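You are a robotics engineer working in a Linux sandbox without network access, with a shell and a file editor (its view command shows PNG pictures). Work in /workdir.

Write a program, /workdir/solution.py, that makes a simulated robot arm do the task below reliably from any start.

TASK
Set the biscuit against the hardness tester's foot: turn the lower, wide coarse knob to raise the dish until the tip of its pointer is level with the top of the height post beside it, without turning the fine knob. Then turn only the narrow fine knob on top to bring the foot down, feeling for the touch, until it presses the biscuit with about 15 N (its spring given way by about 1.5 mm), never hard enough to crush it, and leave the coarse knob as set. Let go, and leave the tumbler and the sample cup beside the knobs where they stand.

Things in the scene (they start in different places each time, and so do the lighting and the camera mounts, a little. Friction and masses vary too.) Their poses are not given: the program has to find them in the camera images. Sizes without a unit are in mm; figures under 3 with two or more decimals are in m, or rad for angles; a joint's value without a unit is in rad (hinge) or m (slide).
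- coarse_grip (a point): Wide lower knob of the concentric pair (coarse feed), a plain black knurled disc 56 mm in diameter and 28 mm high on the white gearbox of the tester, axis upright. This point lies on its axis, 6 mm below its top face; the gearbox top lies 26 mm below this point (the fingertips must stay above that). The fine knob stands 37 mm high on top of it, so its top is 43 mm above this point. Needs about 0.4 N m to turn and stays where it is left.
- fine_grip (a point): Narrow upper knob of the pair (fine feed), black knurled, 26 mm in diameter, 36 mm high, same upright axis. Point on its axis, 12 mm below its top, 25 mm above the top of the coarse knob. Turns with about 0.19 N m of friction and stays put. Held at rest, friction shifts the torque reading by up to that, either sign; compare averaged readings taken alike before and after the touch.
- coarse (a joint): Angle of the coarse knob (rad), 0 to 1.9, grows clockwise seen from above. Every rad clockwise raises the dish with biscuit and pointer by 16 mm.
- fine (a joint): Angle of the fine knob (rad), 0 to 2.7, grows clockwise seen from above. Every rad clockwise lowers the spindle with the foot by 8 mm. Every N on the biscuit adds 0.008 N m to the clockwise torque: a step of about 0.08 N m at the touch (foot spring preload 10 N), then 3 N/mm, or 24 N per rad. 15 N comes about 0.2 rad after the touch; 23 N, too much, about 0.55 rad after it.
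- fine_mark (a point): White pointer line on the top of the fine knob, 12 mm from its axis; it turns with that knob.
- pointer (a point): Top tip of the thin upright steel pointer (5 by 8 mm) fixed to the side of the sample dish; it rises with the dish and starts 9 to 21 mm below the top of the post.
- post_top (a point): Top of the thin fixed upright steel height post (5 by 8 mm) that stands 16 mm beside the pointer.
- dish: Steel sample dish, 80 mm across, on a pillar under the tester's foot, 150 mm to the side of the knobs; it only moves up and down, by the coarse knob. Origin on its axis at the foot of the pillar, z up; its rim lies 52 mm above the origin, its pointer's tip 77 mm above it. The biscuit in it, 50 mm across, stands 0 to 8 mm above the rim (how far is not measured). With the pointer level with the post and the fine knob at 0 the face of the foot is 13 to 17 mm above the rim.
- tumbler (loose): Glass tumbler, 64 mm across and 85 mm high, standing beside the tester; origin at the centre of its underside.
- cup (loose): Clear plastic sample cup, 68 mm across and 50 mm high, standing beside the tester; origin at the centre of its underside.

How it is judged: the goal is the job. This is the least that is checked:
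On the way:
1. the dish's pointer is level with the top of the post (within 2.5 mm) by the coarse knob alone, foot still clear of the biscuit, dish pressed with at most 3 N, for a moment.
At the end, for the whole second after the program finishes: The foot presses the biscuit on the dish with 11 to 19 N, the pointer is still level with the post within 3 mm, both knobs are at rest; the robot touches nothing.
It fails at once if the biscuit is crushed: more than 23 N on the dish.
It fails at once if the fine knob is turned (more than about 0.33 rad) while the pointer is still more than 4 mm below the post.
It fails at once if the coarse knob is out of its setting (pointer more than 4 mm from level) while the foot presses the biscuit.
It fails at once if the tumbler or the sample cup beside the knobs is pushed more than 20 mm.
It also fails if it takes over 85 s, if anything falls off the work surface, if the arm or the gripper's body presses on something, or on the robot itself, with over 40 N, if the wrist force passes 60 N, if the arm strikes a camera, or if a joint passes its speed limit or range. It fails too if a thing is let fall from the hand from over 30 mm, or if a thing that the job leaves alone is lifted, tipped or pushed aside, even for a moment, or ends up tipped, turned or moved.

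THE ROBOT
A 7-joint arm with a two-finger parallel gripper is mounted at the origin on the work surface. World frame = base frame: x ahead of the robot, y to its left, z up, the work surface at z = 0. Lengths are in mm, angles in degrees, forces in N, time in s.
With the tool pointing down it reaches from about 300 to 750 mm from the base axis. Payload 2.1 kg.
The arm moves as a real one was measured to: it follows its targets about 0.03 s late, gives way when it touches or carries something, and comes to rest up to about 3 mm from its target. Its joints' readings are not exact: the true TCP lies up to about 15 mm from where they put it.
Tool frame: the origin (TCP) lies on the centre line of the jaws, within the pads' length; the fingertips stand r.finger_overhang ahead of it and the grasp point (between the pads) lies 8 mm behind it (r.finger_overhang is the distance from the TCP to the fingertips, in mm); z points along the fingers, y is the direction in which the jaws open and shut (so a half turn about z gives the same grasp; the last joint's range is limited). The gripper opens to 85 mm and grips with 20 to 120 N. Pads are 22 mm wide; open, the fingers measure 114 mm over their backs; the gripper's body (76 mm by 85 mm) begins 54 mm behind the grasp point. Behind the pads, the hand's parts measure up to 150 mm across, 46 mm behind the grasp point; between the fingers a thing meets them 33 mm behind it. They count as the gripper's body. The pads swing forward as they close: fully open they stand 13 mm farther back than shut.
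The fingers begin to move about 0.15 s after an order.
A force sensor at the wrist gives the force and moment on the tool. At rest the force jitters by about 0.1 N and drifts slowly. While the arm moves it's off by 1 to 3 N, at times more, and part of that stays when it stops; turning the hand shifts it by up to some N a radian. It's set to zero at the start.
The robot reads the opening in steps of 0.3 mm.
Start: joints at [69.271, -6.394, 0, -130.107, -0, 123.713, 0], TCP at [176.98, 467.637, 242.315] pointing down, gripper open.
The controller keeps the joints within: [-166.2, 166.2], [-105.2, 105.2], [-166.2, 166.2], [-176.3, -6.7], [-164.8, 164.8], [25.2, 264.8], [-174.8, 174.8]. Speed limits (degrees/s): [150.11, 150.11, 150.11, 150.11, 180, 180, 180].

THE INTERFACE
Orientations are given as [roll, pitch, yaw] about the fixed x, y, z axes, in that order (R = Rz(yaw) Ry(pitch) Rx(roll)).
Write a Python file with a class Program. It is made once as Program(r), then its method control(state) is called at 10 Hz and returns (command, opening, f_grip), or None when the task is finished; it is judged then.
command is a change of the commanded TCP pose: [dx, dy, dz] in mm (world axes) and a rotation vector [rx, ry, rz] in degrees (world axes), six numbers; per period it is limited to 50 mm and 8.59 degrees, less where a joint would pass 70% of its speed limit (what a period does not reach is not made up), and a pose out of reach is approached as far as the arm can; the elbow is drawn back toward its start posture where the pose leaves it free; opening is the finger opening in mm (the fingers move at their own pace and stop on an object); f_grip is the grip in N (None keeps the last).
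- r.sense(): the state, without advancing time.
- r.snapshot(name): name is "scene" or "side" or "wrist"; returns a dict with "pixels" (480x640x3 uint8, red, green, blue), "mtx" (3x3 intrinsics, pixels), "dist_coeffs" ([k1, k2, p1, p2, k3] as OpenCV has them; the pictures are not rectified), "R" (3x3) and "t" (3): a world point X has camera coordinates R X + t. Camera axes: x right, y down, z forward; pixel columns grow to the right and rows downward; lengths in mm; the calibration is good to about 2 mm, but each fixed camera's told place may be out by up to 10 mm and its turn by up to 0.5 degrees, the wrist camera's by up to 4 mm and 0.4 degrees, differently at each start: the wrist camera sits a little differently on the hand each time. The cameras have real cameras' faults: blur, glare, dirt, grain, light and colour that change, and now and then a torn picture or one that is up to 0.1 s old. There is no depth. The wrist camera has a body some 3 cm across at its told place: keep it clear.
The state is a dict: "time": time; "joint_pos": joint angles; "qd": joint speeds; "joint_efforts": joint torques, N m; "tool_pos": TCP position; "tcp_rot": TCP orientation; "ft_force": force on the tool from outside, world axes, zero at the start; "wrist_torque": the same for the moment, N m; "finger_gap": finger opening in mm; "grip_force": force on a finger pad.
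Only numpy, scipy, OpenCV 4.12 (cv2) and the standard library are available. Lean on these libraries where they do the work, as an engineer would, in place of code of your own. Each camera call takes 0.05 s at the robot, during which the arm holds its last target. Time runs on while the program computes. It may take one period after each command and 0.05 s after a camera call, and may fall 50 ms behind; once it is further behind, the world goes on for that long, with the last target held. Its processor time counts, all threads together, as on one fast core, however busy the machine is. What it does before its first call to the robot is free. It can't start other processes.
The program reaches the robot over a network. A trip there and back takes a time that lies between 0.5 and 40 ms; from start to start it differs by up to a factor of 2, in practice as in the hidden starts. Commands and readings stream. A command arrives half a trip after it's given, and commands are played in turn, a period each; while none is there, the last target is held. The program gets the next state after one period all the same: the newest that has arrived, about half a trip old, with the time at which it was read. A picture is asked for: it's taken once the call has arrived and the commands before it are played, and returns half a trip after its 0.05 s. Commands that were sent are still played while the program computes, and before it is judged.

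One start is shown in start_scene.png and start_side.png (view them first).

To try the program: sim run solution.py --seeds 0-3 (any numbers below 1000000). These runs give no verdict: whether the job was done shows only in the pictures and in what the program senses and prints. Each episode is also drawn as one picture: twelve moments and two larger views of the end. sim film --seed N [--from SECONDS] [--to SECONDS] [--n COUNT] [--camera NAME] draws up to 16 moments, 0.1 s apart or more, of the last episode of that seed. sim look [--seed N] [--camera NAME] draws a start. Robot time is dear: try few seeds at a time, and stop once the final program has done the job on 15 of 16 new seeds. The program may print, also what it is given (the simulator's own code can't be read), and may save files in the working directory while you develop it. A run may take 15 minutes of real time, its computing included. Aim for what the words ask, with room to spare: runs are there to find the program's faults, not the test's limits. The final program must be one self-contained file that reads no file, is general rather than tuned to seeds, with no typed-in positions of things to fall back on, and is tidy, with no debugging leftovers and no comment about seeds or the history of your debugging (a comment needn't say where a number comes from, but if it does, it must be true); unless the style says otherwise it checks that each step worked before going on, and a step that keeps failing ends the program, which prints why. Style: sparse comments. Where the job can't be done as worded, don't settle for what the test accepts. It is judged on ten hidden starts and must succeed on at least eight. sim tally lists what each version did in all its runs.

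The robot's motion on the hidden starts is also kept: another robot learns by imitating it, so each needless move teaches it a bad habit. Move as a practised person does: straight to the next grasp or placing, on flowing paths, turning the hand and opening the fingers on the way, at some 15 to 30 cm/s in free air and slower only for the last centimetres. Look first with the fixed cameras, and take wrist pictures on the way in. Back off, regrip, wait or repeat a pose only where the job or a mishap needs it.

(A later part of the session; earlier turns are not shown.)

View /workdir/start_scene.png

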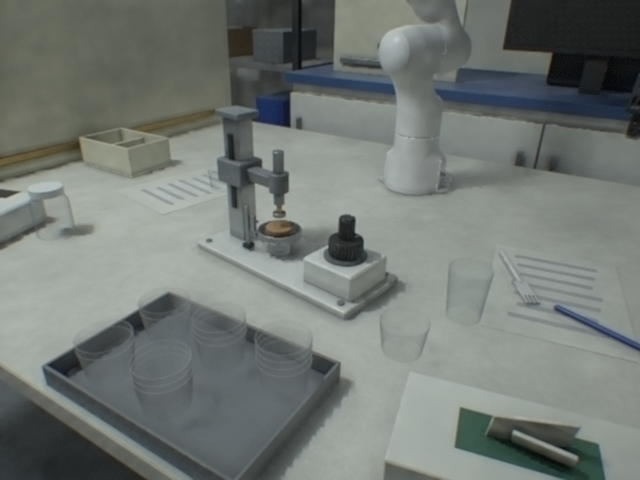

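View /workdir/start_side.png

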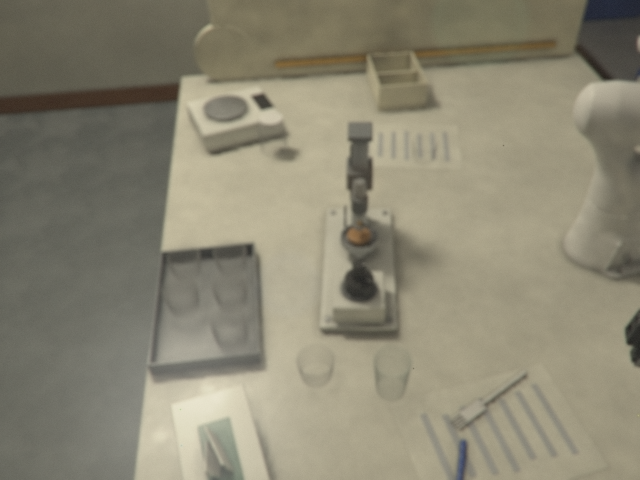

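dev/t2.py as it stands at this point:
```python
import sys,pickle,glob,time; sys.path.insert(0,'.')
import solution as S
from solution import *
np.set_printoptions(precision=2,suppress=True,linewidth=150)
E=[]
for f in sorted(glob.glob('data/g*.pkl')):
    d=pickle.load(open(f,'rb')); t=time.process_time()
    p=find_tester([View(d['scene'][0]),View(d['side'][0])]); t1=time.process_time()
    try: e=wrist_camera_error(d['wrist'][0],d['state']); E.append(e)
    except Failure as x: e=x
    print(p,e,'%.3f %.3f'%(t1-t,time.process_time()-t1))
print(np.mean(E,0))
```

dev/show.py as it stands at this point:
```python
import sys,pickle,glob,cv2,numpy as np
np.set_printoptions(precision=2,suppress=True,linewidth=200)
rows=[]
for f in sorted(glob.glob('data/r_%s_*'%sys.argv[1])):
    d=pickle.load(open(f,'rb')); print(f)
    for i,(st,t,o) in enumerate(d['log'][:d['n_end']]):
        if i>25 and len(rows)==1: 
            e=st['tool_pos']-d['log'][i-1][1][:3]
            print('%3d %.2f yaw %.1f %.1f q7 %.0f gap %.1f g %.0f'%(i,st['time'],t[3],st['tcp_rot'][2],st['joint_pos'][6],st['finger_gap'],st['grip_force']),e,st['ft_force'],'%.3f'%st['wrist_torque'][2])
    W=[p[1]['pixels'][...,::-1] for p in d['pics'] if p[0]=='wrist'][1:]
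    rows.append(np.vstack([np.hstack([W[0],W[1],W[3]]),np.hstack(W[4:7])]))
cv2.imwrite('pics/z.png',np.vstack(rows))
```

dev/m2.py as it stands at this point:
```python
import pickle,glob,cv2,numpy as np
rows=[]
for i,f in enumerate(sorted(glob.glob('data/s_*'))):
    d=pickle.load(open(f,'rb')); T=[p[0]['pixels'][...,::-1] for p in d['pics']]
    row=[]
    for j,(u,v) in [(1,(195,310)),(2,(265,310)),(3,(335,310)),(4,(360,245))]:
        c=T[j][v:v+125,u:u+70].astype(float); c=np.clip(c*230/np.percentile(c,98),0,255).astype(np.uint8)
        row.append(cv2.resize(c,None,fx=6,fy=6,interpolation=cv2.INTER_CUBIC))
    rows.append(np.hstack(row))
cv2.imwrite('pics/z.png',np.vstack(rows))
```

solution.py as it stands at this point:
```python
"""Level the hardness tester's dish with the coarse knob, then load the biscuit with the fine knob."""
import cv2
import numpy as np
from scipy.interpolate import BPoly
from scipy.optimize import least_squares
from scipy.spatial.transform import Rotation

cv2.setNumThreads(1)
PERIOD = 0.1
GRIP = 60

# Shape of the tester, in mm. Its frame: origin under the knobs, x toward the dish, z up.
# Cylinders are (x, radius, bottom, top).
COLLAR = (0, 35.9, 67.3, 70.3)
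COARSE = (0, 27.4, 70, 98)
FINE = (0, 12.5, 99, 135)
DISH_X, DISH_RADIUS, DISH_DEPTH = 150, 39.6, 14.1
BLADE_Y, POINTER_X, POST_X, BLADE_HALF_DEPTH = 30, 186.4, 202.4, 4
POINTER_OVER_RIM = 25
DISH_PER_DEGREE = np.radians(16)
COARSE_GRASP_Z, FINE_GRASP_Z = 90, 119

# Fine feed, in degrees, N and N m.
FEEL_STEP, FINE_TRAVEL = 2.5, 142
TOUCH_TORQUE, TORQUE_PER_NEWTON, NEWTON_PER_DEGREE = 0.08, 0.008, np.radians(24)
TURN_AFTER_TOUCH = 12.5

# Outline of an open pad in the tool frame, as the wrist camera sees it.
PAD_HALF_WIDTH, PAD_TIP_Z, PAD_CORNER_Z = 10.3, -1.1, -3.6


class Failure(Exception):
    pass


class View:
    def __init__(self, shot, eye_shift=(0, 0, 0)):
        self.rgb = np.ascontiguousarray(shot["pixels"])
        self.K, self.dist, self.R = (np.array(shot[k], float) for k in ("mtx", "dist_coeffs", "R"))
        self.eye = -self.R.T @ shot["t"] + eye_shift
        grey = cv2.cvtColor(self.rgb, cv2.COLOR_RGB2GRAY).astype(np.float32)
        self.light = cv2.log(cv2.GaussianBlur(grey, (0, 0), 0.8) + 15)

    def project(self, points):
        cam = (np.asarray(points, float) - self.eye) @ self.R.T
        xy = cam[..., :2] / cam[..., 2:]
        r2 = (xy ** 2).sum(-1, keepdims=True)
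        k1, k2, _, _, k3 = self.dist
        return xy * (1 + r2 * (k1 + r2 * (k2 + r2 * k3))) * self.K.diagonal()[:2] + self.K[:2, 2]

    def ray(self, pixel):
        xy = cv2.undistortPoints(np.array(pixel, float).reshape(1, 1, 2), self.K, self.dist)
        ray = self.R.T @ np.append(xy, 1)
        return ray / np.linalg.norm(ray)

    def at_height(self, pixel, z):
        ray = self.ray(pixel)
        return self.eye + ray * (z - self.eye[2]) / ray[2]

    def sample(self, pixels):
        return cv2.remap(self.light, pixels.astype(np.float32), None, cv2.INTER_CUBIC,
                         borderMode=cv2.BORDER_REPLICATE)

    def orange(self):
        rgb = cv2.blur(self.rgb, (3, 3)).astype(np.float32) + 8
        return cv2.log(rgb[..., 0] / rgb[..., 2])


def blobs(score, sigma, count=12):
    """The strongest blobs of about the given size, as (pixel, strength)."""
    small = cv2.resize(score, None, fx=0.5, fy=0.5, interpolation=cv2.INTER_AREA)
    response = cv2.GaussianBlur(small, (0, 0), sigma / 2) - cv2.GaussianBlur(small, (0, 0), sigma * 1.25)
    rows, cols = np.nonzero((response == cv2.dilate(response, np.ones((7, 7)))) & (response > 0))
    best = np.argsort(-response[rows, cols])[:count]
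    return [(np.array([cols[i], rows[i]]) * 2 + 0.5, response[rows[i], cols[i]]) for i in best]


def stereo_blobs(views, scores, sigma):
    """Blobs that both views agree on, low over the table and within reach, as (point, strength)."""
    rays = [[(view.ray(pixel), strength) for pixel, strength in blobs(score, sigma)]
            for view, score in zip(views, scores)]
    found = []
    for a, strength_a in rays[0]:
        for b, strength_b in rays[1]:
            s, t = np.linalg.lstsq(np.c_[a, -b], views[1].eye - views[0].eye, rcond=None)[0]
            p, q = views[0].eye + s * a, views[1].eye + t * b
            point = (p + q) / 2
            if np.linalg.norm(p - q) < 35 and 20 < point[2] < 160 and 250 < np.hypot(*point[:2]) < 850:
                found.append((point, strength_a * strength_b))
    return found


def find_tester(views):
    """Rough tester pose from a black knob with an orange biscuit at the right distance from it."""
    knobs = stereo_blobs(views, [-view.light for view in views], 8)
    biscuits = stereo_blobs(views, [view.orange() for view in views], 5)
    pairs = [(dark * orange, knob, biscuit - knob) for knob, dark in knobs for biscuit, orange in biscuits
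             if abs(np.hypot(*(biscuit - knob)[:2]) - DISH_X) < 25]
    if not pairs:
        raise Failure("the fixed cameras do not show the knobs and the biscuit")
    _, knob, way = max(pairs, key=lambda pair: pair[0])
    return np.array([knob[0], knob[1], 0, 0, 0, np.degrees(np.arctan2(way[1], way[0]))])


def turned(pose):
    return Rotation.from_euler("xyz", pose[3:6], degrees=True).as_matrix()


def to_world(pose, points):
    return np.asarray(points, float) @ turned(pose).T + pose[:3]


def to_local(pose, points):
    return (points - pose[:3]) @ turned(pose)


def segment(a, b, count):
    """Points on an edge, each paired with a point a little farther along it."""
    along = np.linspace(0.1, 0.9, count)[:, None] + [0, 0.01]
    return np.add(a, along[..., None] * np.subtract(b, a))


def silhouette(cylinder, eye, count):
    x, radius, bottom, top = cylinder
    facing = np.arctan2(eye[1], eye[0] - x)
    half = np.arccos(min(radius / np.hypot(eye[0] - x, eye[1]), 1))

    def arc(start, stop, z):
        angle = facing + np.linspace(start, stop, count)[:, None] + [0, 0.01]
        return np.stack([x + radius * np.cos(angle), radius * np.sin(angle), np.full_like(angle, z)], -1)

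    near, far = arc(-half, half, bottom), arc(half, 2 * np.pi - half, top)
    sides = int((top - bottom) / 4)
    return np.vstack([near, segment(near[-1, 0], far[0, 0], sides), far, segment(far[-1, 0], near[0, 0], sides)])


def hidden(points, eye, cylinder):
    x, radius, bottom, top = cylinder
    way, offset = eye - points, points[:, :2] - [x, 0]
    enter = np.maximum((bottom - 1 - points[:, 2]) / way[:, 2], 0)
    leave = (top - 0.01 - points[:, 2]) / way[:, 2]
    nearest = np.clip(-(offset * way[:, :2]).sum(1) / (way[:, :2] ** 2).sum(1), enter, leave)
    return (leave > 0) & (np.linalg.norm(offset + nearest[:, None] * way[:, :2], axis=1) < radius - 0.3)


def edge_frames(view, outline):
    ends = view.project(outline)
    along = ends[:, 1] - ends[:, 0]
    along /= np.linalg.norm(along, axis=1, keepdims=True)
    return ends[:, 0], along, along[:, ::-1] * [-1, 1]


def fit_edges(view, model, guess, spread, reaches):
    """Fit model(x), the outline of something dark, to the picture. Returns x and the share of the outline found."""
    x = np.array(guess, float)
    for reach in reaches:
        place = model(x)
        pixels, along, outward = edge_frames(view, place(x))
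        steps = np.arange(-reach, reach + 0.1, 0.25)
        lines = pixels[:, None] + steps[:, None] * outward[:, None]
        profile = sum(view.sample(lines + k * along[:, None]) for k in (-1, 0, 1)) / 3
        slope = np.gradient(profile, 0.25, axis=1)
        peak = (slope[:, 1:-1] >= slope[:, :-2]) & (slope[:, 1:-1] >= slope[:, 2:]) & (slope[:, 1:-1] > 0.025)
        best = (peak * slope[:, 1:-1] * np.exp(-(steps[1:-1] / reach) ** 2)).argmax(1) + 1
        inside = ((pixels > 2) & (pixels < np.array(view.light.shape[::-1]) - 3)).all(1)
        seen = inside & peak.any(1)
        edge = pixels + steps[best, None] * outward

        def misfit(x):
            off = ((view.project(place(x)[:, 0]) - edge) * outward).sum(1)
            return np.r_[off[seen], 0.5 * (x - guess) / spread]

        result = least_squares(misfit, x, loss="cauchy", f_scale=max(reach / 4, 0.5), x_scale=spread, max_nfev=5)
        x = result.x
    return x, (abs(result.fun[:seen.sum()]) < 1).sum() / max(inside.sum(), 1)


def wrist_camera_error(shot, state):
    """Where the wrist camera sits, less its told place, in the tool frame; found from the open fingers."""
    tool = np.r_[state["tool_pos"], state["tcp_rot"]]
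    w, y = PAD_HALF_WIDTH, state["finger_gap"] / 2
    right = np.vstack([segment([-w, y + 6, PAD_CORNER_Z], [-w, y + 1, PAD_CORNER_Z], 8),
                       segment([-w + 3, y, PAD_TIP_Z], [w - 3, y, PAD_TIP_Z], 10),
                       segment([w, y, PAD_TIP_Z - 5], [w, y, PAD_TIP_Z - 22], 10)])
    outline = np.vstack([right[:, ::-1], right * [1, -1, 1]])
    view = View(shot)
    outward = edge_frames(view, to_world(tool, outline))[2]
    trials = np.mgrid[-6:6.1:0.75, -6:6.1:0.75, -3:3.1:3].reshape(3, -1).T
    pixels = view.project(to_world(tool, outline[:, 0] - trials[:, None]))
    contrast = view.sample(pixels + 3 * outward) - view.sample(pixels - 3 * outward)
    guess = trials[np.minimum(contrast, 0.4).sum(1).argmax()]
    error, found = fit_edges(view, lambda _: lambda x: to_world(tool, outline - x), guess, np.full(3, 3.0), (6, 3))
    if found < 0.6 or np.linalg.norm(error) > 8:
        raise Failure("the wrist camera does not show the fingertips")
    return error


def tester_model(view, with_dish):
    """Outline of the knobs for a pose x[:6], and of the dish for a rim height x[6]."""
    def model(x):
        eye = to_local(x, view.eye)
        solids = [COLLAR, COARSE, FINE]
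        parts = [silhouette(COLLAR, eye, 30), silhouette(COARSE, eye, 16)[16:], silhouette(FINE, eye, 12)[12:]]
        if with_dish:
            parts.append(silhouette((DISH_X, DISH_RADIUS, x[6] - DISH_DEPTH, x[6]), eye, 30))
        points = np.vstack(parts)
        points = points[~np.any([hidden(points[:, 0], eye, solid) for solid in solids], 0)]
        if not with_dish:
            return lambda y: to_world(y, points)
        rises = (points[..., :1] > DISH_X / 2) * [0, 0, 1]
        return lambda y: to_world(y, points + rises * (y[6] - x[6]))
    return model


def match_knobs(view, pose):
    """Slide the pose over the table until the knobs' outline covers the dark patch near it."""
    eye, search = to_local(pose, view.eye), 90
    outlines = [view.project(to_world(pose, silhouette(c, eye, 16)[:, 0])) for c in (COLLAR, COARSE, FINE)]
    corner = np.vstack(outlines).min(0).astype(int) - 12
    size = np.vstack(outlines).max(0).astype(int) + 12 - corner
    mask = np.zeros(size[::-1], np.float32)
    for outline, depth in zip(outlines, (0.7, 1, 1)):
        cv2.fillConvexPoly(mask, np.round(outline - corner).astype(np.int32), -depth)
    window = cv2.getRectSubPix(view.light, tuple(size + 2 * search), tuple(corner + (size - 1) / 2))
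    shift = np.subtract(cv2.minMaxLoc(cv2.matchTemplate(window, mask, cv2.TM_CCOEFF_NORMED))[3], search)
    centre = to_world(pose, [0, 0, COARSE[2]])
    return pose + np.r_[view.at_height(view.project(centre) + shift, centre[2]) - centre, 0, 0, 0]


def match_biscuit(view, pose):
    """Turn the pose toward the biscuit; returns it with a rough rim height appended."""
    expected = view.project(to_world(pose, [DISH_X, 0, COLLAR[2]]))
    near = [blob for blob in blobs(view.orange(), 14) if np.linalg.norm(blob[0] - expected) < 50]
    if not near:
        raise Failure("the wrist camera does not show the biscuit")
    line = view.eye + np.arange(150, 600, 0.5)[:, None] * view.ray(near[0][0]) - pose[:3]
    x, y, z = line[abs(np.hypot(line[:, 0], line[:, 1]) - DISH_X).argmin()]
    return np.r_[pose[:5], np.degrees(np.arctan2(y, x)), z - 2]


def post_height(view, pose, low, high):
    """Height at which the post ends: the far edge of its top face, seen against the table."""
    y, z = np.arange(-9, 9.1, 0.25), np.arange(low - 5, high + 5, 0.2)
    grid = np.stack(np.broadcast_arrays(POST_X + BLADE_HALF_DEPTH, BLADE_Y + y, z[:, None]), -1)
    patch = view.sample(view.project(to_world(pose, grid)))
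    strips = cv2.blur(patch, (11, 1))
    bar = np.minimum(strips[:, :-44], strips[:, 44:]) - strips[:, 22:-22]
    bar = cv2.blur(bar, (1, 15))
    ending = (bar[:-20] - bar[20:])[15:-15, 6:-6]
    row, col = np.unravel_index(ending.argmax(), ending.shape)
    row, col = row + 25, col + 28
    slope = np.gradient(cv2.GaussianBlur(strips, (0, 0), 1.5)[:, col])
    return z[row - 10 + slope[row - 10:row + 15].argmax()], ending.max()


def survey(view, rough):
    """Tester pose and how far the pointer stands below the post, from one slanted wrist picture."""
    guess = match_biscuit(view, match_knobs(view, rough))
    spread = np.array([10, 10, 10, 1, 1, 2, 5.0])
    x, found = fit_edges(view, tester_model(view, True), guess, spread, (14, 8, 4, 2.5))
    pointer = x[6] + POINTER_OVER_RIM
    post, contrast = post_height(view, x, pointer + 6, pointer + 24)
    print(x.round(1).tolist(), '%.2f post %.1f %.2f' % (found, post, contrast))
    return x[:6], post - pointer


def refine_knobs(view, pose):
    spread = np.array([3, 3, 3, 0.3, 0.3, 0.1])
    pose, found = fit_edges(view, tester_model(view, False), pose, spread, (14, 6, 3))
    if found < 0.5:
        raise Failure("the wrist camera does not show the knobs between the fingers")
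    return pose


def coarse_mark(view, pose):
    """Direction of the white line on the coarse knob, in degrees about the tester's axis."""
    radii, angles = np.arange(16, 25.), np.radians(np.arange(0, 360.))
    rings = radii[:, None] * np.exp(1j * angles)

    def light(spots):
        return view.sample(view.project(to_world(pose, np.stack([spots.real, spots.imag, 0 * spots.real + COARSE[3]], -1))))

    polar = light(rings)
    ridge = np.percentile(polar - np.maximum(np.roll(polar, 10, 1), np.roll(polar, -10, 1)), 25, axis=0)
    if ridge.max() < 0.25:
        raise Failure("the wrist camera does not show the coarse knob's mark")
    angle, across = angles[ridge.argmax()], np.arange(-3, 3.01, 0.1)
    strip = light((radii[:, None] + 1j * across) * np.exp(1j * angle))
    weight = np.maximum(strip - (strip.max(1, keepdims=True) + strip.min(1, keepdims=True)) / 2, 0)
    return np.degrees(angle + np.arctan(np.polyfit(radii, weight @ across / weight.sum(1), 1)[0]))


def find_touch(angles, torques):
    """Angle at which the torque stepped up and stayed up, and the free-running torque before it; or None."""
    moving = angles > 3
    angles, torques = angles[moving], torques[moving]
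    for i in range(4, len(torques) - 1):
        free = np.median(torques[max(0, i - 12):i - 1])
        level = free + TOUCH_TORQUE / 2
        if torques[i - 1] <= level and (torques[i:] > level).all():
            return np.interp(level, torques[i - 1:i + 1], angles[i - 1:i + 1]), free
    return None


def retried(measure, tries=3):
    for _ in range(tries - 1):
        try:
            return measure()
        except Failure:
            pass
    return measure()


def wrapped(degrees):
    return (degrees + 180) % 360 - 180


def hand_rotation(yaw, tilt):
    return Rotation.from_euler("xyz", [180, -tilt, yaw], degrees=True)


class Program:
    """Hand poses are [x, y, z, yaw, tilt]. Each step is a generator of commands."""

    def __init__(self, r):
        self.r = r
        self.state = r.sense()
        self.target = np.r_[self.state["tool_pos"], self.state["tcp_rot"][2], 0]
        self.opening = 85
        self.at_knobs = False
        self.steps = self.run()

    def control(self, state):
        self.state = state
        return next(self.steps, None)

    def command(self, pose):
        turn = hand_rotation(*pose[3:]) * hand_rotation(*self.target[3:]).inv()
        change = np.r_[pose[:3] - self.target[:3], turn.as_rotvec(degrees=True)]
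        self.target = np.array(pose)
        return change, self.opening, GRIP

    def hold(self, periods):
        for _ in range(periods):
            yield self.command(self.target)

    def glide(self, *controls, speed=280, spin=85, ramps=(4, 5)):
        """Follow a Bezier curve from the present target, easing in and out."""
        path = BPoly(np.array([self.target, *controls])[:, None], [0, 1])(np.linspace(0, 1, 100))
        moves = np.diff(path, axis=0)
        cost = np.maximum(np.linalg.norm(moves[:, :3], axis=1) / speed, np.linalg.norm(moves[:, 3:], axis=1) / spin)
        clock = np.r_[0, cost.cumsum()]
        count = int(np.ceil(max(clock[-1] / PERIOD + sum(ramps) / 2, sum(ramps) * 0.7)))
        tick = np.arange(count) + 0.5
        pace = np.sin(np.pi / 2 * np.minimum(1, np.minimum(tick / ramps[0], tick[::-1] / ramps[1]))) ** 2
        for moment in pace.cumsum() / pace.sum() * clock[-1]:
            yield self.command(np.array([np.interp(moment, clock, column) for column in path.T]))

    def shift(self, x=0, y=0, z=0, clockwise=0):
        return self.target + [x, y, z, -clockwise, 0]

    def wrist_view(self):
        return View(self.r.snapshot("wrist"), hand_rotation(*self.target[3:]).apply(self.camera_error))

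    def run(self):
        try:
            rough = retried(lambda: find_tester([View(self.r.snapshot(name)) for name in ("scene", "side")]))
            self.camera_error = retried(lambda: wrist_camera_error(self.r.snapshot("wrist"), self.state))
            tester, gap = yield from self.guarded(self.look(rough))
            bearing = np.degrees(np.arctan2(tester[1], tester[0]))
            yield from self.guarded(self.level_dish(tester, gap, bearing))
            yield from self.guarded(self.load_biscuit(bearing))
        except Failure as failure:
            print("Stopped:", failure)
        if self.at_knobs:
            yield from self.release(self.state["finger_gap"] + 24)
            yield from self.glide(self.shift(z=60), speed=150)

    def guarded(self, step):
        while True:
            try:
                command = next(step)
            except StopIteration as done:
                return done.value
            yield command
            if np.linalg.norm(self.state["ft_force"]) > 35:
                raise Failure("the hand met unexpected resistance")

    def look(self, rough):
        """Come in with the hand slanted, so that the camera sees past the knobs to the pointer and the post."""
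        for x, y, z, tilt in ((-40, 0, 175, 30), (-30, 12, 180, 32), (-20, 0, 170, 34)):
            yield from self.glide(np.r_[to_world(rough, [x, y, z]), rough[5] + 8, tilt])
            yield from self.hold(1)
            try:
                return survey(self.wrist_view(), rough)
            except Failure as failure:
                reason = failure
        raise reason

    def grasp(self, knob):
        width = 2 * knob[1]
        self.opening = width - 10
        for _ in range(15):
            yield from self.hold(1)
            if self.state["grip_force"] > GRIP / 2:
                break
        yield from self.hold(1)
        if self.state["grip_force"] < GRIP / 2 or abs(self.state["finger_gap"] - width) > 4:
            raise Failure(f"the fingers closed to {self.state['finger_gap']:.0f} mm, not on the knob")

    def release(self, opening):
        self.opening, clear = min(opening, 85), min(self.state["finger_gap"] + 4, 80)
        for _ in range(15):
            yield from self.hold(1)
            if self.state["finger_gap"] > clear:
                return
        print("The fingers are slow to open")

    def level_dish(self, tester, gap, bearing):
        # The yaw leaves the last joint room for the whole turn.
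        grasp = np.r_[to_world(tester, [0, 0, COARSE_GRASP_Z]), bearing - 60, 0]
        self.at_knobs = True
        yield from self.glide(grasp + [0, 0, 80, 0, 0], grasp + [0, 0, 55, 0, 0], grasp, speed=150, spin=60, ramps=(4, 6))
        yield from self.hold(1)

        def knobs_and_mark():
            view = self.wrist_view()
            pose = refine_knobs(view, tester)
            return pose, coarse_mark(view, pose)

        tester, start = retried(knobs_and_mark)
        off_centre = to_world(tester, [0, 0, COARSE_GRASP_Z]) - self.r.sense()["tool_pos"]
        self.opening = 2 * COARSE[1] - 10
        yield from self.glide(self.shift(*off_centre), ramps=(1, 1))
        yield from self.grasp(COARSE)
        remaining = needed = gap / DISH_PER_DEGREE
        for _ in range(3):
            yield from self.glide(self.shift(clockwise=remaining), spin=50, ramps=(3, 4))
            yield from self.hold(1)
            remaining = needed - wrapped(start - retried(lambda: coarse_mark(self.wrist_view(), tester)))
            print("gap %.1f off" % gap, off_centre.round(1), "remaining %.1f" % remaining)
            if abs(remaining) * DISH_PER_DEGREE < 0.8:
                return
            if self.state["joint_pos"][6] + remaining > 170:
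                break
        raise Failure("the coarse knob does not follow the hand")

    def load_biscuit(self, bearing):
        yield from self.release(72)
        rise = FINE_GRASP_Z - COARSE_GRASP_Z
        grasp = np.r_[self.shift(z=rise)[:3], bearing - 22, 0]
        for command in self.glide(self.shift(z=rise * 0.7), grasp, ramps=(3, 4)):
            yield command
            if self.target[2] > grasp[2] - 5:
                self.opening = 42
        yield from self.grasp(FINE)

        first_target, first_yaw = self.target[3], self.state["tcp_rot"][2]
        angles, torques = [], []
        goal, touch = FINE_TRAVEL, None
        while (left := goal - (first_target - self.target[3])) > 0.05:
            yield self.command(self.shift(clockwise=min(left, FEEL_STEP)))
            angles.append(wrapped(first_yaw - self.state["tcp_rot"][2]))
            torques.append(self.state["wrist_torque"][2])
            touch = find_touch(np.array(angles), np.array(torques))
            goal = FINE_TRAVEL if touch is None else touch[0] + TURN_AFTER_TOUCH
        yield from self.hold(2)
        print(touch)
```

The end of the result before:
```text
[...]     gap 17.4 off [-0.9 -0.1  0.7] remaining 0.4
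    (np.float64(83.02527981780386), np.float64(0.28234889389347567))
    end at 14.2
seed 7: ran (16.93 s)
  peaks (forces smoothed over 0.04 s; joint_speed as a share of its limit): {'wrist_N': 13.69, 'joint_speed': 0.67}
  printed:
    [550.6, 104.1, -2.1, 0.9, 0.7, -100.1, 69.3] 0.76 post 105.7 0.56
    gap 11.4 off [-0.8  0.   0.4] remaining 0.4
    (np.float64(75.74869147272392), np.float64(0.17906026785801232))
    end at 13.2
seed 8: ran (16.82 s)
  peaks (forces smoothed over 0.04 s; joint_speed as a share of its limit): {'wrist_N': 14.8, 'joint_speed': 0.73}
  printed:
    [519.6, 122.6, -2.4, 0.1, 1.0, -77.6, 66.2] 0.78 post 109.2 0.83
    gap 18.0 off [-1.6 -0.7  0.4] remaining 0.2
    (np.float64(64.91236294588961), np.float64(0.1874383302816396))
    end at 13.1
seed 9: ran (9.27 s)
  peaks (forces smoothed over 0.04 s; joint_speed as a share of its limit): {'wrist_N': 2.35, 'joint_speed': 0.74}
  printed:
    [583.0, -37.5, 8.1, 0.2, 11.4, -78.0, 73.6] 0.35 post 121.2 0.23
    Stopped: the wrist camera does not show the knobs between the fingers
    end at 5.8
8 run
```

```bash
cd /workdir; cat > dev/show2.py <<'E'
import sys,pickle,glob,cv2,numpy as np
np.set_printoptions(precision=2,suppress=True,linewidth=220)
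T=[]
for f in sorted(glob.glob('data/r_%s_*'%sys.argv[1])):
    d=pickle.load(open(f,'rb')); L=d['log'][:d['n_end']]
    q=np.array([abs(l[0]['qd'])/[150,150,150,150,180,180,180] for l in L]); print(f,L[0][0]['time'],'qd',q.max(0),q.max(1).argmax(),'q7',max(l[0]['joint_pos'][6] for l in L))
    fine=[i for i,l in enumerate(L) if l[0]['finger_gap']<30 and l[0]['grip_force']>20]
    if fine: print(np.round([L[i][0]['wrist_torque'][2]*1000 for i in range(fine[0]-3,fine[-1]+3)]).astype(int))
    W=[p[1]['pixels'][...,::-1] for p in d['pics'] if p[0]=='wrist'][1:]
    T.append(cv2.putText(W[0][:,110:560].copy(),f[-9:-4],(5,20),0,.7,(0,0,255),2))
while len(T)%4: T.append(T[0]*0)
cv2.imwrite('pics/z.png',np.vstack([np.hstack(T[i:i+4]) for i in range(0,len(T),4)]))
E
python3 dev/show2.py b
```

View /workdir/pics/z.png

```text
data/r_b_34635.pkl 0.0 qd [0.23 0.32 0.09 0.41 0.25 0.29 0.52] 35 q7 128.65274558368174
[-10 -19 -19  14 -30 156 183 165 169 172 161 169 163 173 174 165 172 177 164 155 179 164 172 254 253 271 284 281 290 276 282 288 -37 -28]
data/r_b_52209.pkl 0.0 qd [0.26 0.27 0.07 0.32 0.34 0.25 0.55] 34 q7 123.39194414544335
[ 56  63  58  84  70 267 279 277 267 277 269 266 256 267 270 277 277 276 279 271 275 281 288 293 286 283 293 274 284 282 271 276 281 283 275 298 287 287 358 353 386 369 391 393 383 384 383  67  81]
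data/r_b_66004.pkl 0.0 qd [0.24 0.24 0.07 0.27 0.39 0.25 0.58] 30 q7 122.3764815071729
[-21 -19 -34  -9  -2 167 169 171 167 181 182 177 174 165 175 186 169 178 189 182 186 187 187 187 194 184 194 196 197 203 208 288 294 306 319 311 319 322 321  17   8]
data/r_b_70941.pkl 0.0 qd [0.24 0.24 0.08 0.28 0.34 0.16 0.45] 32 q7 111.76312593529386
data/r_b_76955.pkl 0.0 qd [0.2  0.29 0.09 0.36 0.27 0.29 0.54] 34 q7 129.41250441688805
[ -9 -11  -8  -3 -22 179 177 185 177 176 175 188 179 171 176 172 182 182 178 177 183 180 182 182 174 178 179 177 172 179 184 179 182 182 177 249 264 269 279 290 284 298 294 290 -25 -22]
data/r_b_79041.pkl 0.0 qd [0.28 0.25 0.14 0.29 0.41 0.2  0.56] 33 q7 124.51362547962717
[  2  -3   1  -8 -16 182 179 178 184 190 188 178 189 190 192 176 191 175 182 178 180 185 188 200 180 195 193 185 190 192 193 193 193 193 205 191 200 187 199 289 287 304 309 322 309 306 311 315   2  -2]
data/r_b_87696.pkl 0.0 qd [0.25 0.29 0.08 0.35 0.28 0.28 0.55] 35 q7 130.78613111672485
data/r_b_92450.pkl 0.0 qd [0.21 0.3  0.09 0.38 0.26 0.28 0.51] 34 q7 126.72059192228807
[-43 -28 -35   6 -42 149 163 149 153 141 136 143 131 133 123 124 123 135 128 140 107 116 124 117 136 201 199 225 230 238 233 253 238 240 -92 -85]
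```

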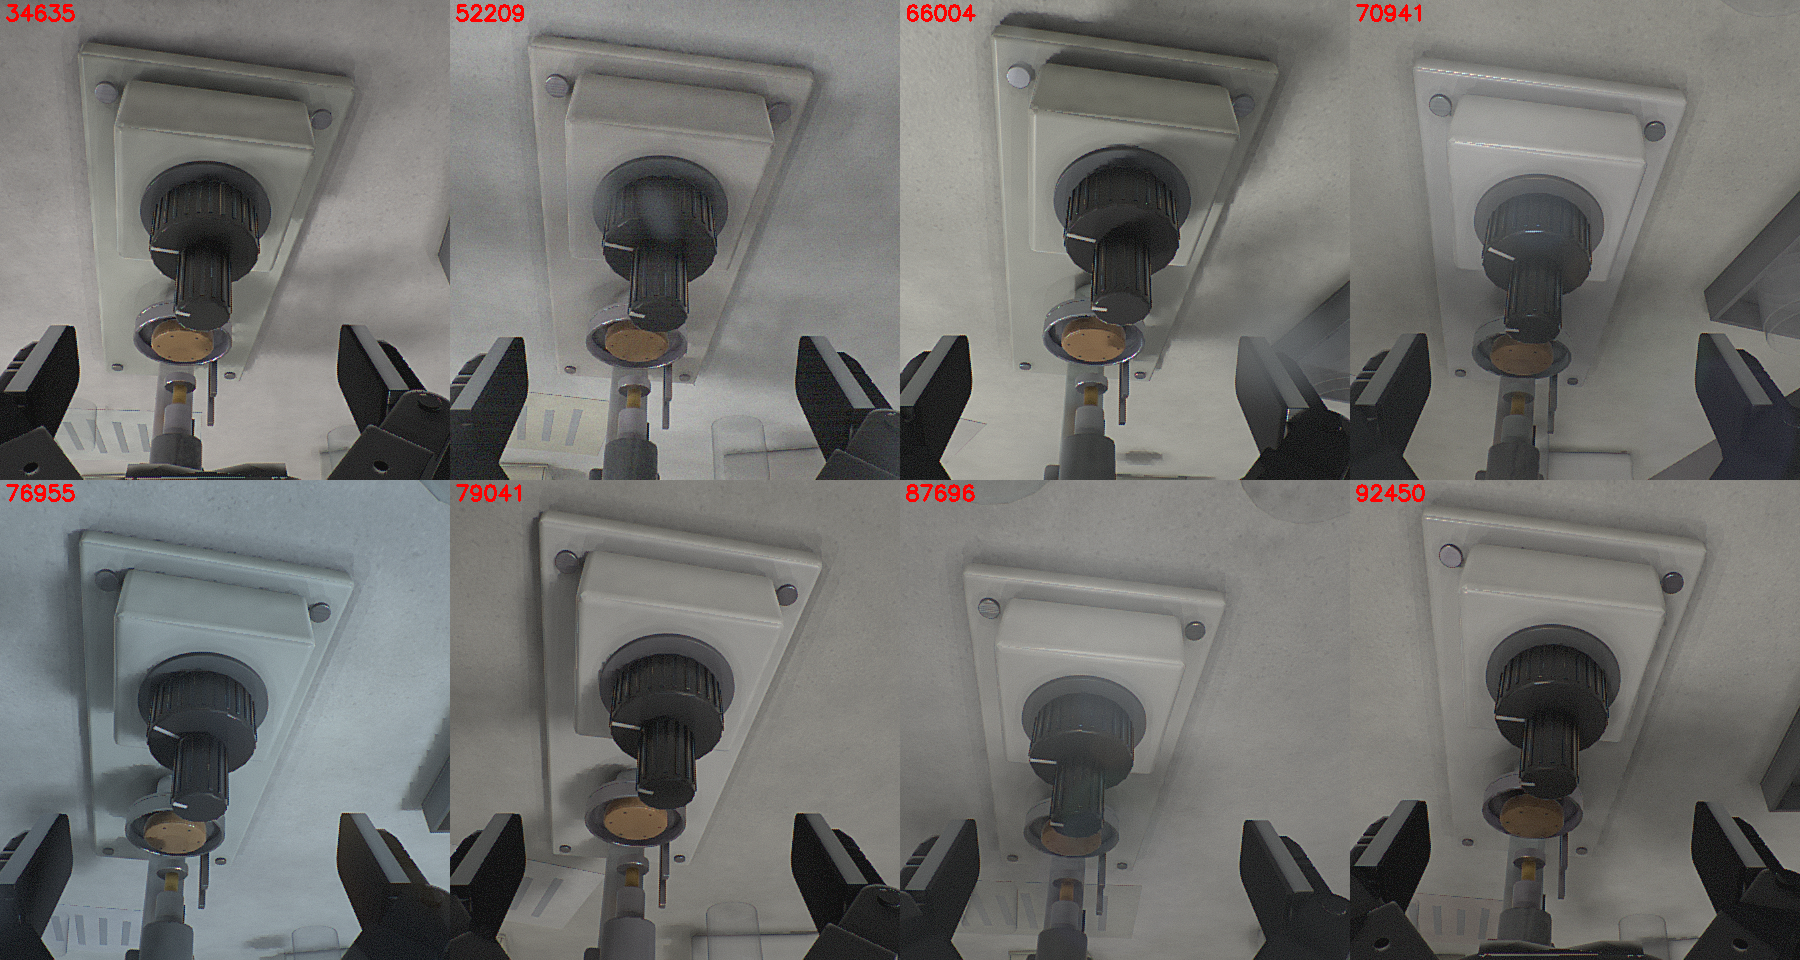

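```bash
cd /workdir; python3 - <<'E'
s=open('solution.py').read()
a=s.index("        edge = pixels + steps[best"); b=s.index("def wrist_camera_error")
s=s[:a]+'''        edge = pixels + steps[best, None] * outward
        slack = max(reach / 4, 0.5)

        def misfit(x):
            return ((view.project(place(x)[:, 0]) - edge) * outward).sum(1)[seen]

        for _ in range(2):
            weight = 1 / np.hypot(slack, misfit(x))
            x = least_squares(lambda y: np.r_[weight * misfit(y), (y - guess) / spread], x, x_scale=spread, max_nfev=2).x
    return x, (abs(misfit(x)) < 1).sum() / max(inside.sum(), 1)


'''+s[b:]
open('solution.py','w').write(s)
E
cat > dev/t5.py <<'E'
import sys,pickle,glob,time; sys.path.insert(0,'.')
import solution as S
from solution import *
np.set_printoptions(precision=1,suppress=True,linewidth=150)
T=[]
for f in sorted(glob.glob('data/r_[%s]_*'%sys.argv[1])):
    d=pickle.load(open(f,'rb')); P=d['pics']; rough=find_tester([View(P[0][1]),View(P[1][1])]); _,sh,st,_,tg=P[3]
    v=View(sh,hand_rotation(*tg[3:]).apply(d['err'])); t=time.process_time()
    g=match_biscuit(v,match_knobs(v,rough))
    x,found=fit_edges(v,tester_model(v,True),g,np.array([10,10,10,1,1,2,5.]),(14,8,4,2.5))
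    print(f,rough,g,x,'%.2f %.2f'%(found,time.process_time()-t))
    im=cv2.resize(v.rgb[...,::-1],None,fx=2.5,fy=2.5,interpolation=cv2.INTER_CUBIC)
    for y,c in((g,(255,0,0)),(x,(0,0,255))):
        for q in v.project(tester_model(v,True)(y)(y)[:,0]): cv2.circle(im,tuple(np.round(q*2.5+.75).astype(int)),1,c,-1)
    T.append(im[350:1150,580:980])
while len(T)%5: T.append(T[0]*0)
cv2.imwrite('pics/z.png',np.vstack([np.hstack(T[i:i+5]) for i in range(0,len(T),5)]))
E
python3 dev/t5.py ab
```

View /workdir/pics/z.png

```text
data/r_a_39509.pkl [532.1 106.4   0.    0.    0.  -74.4] [537.8 116.2   0.    0.    0.  -72.3  59.5] [539.1 115.3  -1.6   1.4  -0.  -71.3  64.9] 0.75 0.10
data/r_a_64245.pkl [ 543.4   -7.1    0.     0.     0.  -109.4] [ 550.8   -8.6    0.     0.     0.  -109.5   64.2] [ 551.5  -10.6   -2.     1.1    0.2 -108.9   67. ] 0.86 0.09
data/r_b_34635.pkl [ 576.8   36.5    0.     0.     0.  -106.6] [ 581.7   36.5    0.     0.     0.  -106.6   61.2] [ 581.9   33.6   -2.3    0.7    0.8 -106.    63.9] 0.86 0.08
data/r_b_52209.pkl [534.6   1.2   0.    0.    0.  -95.4] [540.7   6.    0.    0.    0.  -94.9  59.1] [542.    3.7  -1.9   1.1   0.1 -94.3  63.5] 0.71 0.09
data/r_b_66004.pkl [508.3 108.7   0.    0.    0.  -78.6] [520.1 126.    0.    0.    0.  -78.7  62.1] [519.7 122.2  -2.4   0.1   0.7 -77.6  65.3] 0.76 0.10
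data/r_b_70941.pkl [576.4   6.2   0.    0.    0.  -78.9] [589.3 -71.5   0.    0.    0.  -78.7  28.2] [591.2 -73.3  -2.8   1.   -0.6 -78.2  34.2] 0.22 0.09
data/r_b_76955.pkl [544.9 111.7   0.    0.    0.  -99. ] [548.5 106.3   0.    0.    0.  -99.8  63.6] [ 550.6  103.9   -2.1    1.     0.5 -100.1   68.7] 0.74 0.09
data/r_b_79041.pkl [486.2 -20.9   0.    0.    0.  -85.2] [495.2 -12.8   0.    0.    0.  -86.9  56.8] [496.3 -15.8  -2.6   0.7   0.1 -86.1  62.9] 0.78 0.06
data/r_b_87696.pkl [ 525.4   14.1    0.     0.     0.  -107.2] [ 509.9  -14.9    0.     0.     0.  -111.    55.6] [ 513.1   -6.3    6.9    0.3    1.4 -111.3   55.8] 0.22 0.06
data/r_b_92450.pkl [564.7  83.    0.    0.    0.  -99.2] [567.6  89.5   0.    0.    0.  -98.4  60.3] [568.2  87.6  -2.3   0.6   0.1 -98.   61.2] 0.79 0.06
```

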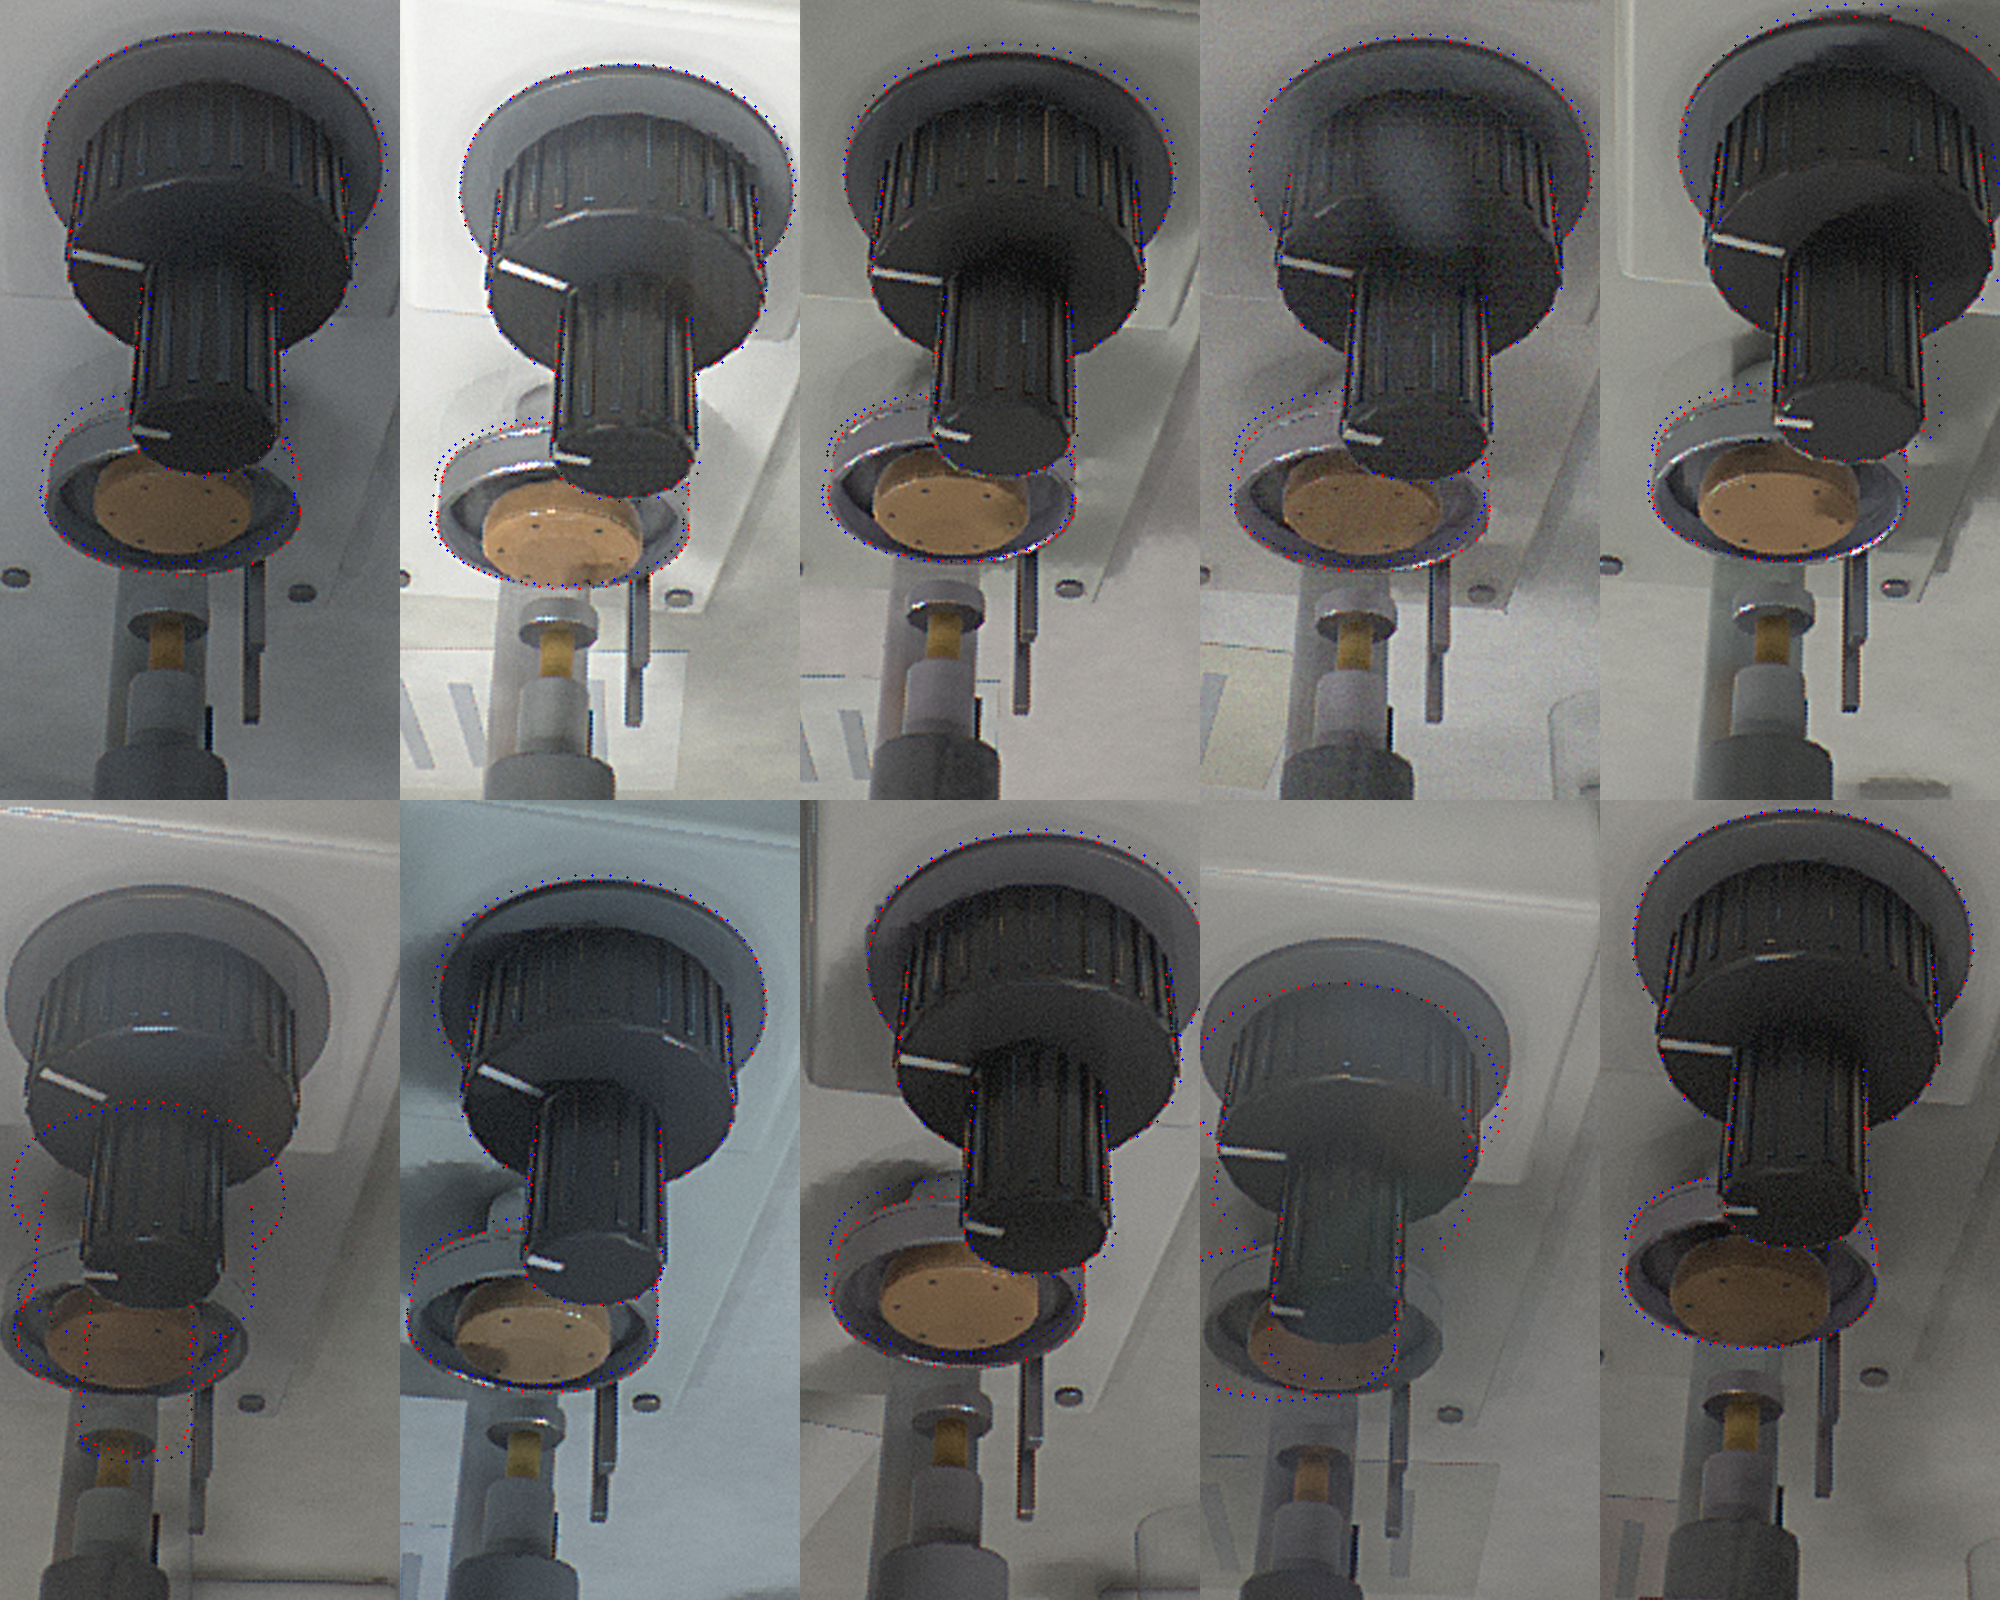

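```bash
cd /workdir; python3 - <<'E'
s=open('solution.py').read()
a=s.index("    outward = edge_frames(view, to_world(tool"); b=s.index("    error, found = fit_edges")
s=s[:a]+'''    trials = np.mgrid[-6:6.1:0.75, -6:6.1:0.75, -3:3.1:3].reshape(3, -1).T
    guess = trials[best_shift(view, to_world(tool, outline), -trials @ turned(tool).T)]
'''+s[b:]
s=s.replace("def fit_edges(",'''def best_shift(view, outline, shifts):
    """Index of the shift that leaves the outline darker inside than outside along most of its length."""
    outward = 2.5 * edge_frames(view, outline)[2]
    pixels = view.project(outline[:, 0] + shifts[:, None])
    contrast = view.sample(pixels + outward) - view.sample(pixels - outward)
    return np.clip(contrast, -0.2, 0.2).sum(1).argmax()


def fit_edges(''')
a=s.index("def match_knobs"); b=s.index("def match_biscuit")
s=s[:a]+'''def match_knobs(view, pose):
    shifts = np.mgrid[-36:37:2, -36:37:2, 0:1].reshape(3, -1).T
    outline = tester_model(view, False)(pose)(pose)
    return pose + np.r_[shifts[best_shift(view, outline, shifts)], 0, 0, 0]


'''+s[b:]
a=s.index("def post_height"); b=s.index("def refine_knobs")
s=s[:a]+'''def blade_tip(view, pose, x, low, high):
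    """Find the outer top corner of the pointer or the post. Returns its height and the brightness slope around it."""
    step = 0.2
    y, z = np.arange(-6, 6, step), np.arange(low - 9, high + 9, step)
    grid = np.stack(np.broadcast_arrays(x + BLADE_HALF_DEPTH, BLADE_EDGE_Y + y, z[:, None]), -1)
    patch = view.sample(view.project(to_world(pose, grid)))
    strip, block = cv2.blur(patch, (9, 1)), cv2.blur(patch, (9, 21))
    rows, cols = np.ogrid[45:len(z) - 45, 23:38]
    inside = np.maximum(block[rows - 12, cols - 6], block[rows - 30, cols - 6])
    corner = np.minimum(block[rows - 12, cols + 12], block[rows + 12, cols - 6]) - inside
    row, col = np.unravel_index(corner.argmax(), corner.shape)
    row, col = rows[row, 0], cols[0, col]
    slope = np.gradient(strip[:, col - 6])[row - 30:row + 31]
    return z[row], slope, corner.max(), y[col], patch, row, col


def survey(view, rough):
    """Tester pose and how far the pointer stands below the post, from one slanted wrist picture."""
    guess = match_biscuit(view, match_knobs(view, rough))
    spread = np.array([10, 10, 10, 1, 1, 2, 5.0])
    x, found = fit_edges(view, tester_model(view, True), guess, spread, (14, 8, 4, 2.5))
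    return x, found


'''+s[b:]
s=s.replace("BLADE_Y, POINTER_X, POST_X, BLADE_HALF_DEPTH = 30,","BLADE_EDGE_Y, POINTER_X, POST_X, BLADE_HALF_DEPTH = 32.5,")
open('solution.py','w').write(s)
E
cat > dev/t6.py <<'E'
import sys,pickle,glob,time; sys.path.insert(0,'.')
import solution as S
from solution import *
np.set_printoptions(precision=1,suppress=True,linewidth=150)
T=[]
for f in sorted(glob.glob('data/r_[%s]_*'%sys.argv[1])):
    d=pickle.load(open(f,'rb')); P=d['pics']; rough=find_tester([View(P[0][1]),View(P[1][1])]); _,sh,st,_,tg=P[3]
    v=View(sh,hand_rotation(*tg[3:]).apply(d['err'])); t=time.process_time()
    x,found=survey(v,rough); p=x[6]+25
    A=blade_tip(v,x,POINTER_X,p-4,p+4); B=blade_tip(v,x,POST_X,p+5,p+25)
    c=np.correlate(B[1],A[1],'same'); sh=(c[15:46].argmax()-15)*.2
    e=to_local(x,v.eye)
    print(f[-9:-4],x,'%.2f t %.2f az %.1f'%(found,time.process_time()-t,np.degrees(np.arctan2(30-e[1],200-e[0]))),'rimptr %.1f ptr %.1f c %.2f y %.1f | post %.1f c %.2f y %.1f | gap %.1f %.1f'%(p,A[0],A[2],A[3],B[0],B[2],B[3],B[0]-A[0],B[0]-A[0]+sh))
    col=[]
    for R in(B,A):
        im=cv2.normalize(R[4][R[5]-45:R[5]+45],None,0,255,cv2.NORM_MINMAX).astype(np.uint8); im=cv2.cvtColor(cv2.resize(im,None,fx=3,fy=3),cv2.COLOR_GRAY2BGR)
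        cv2.circle(im,(int(R[6]*3),135),3,(0,0,255),-1)
        cv2.polylines(im,[np.c_[120+R[1]/abs(R[1]).max()*50,(np.arange(61)+15)*3].astype(np.int32)],False,(255,0,0))
        col.append(im[::-1])
    T.append(np.vstack(col))
while len(T)%10: T.append(T[0]*0)
cv2.imwrite('pics/z.png',np.vstack([np.hstack(T[i:i+10]) for i in range(0,len(T),10)]))
E
python3 dev/t6.py ab; python3 dev/t2.py | tail -13 | cut -c50-
```

View /workdir/pics/z.png

```text
39509 [539.1 115.3  -1.7   1.4  -0.  -71.3  64.9] 0.74 t 0.14 az 5.9 rimptr 89.9 ptr 90.9 c 0.33 y 1.4 | post 108.1 c 0.51 y 0.2 | gap 17.2 17.4
64245 [ 551.6  -10.7   -2.1    1.2    0.2 -108.9   67.1] 0.88 t 0.14 az 7.7 rimptr 92.1 ptr 91.7 c 0.46 y 1.2 | post 105.7 c 0.49 y 0.2 | gap 14.0 13.8
34635 [ 581.9   33.6   -2.2    0.7    0.8 -106.    63.9] 0.86 t 0.12 az 7.2 rimptr 88.9 ptr 90.1 c 0.52 y 0.8 | post 108.9 c 0.61 y -0.2 | gap 18.8 19.2
52209 [542.    3.8  -1.9   1.1   0.2 -94.3  63.8] 0.69 t 0.14 az 7.3 rimptr 88.8 ptr 90.0 c 0.48 y 1.0 | post 106.6 c 0.52 y 0.4 | gap 16.6 17.0
66004 [519.8 122.2  -2.4   0.2   0.7 -77.6  65.2] 0.76 t 0.13 az 8.6 rimptr 90.2 ptr 92.2 c 0.55 y 0.2 | post 108.6 c 0.63 y -0.6 | gap 16.4 16.0
70941 [574.9  -4.1  -1.5   0.6   0.5 -78.1  69.6] 0.79 t 0.14 az 5.9 rimptr 94.6 ptr 95.2 c 0.28 y 0.8 | post 108.2 c 0.33 y -0.2 | gap 13.0 13.2
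76955 [ 550.5  103.9   -2.     0.9    0.5 -100.1   68.7] 0.75 t 0.14 az 7.8 rimptr 93.7 ptr 93.7 c 0.42 y 1.0 | post 104.9 c 0.57 y 0.0 | gap 11.2 10.8
79041 [496.3 -15.7  -2.6   0.7   0.1 -86.1  63. ] 0.78 t 0.14 az 8.8 rimptr 88.0 ptr 88.4 c 0.34 y 1.0 | post 106.4 c 0.33 y 0.4 | gap 18.0 17.8
87696 [ 514.9   -4.    -2.3    0.5    0.4 -110.3   64.2] 0.62 t 0.14 az 7.4 rimptr 89.2 ptr 89.4 c 0.01 y 1.4 | post 98.0 c 0.08 y -1.4 | gap 8.6 8.2
92450 [568.3  87.5  -2.2   0.6   0.  -98.   60.7] 0.78 t 0.14 az 6.9 rimptr 85.7 ptr 85.9 c 0.39 y 0.6 | post 104.3 c 0.48 y -0.6 | gap 18.4 18.4
 [-1.18  1.69  0.78] 0.092 0.035
7 -2.26 -0.02] 0.075 0.033
 [-2.36  0.89 -1.29] 0.079 0.031
 0.53 1.14] 0.069 0.034
3  1.32 -2.3 ] 0.079 0.031
 [ 1.53  0.53 -3.64] 0.068 0.032
 1.67 2.29] 0.078 0.032
 1.97 0.34] 0.068 0.032
8 -1.1   0.25] 0.078 0.031
2 -0.66  0.4 ] 0.067 0.032
 [-1.64 -2.07 -2.12] 0.078 0.031
 [-2.41  1.53 -1.64] 0.066 0.031
```

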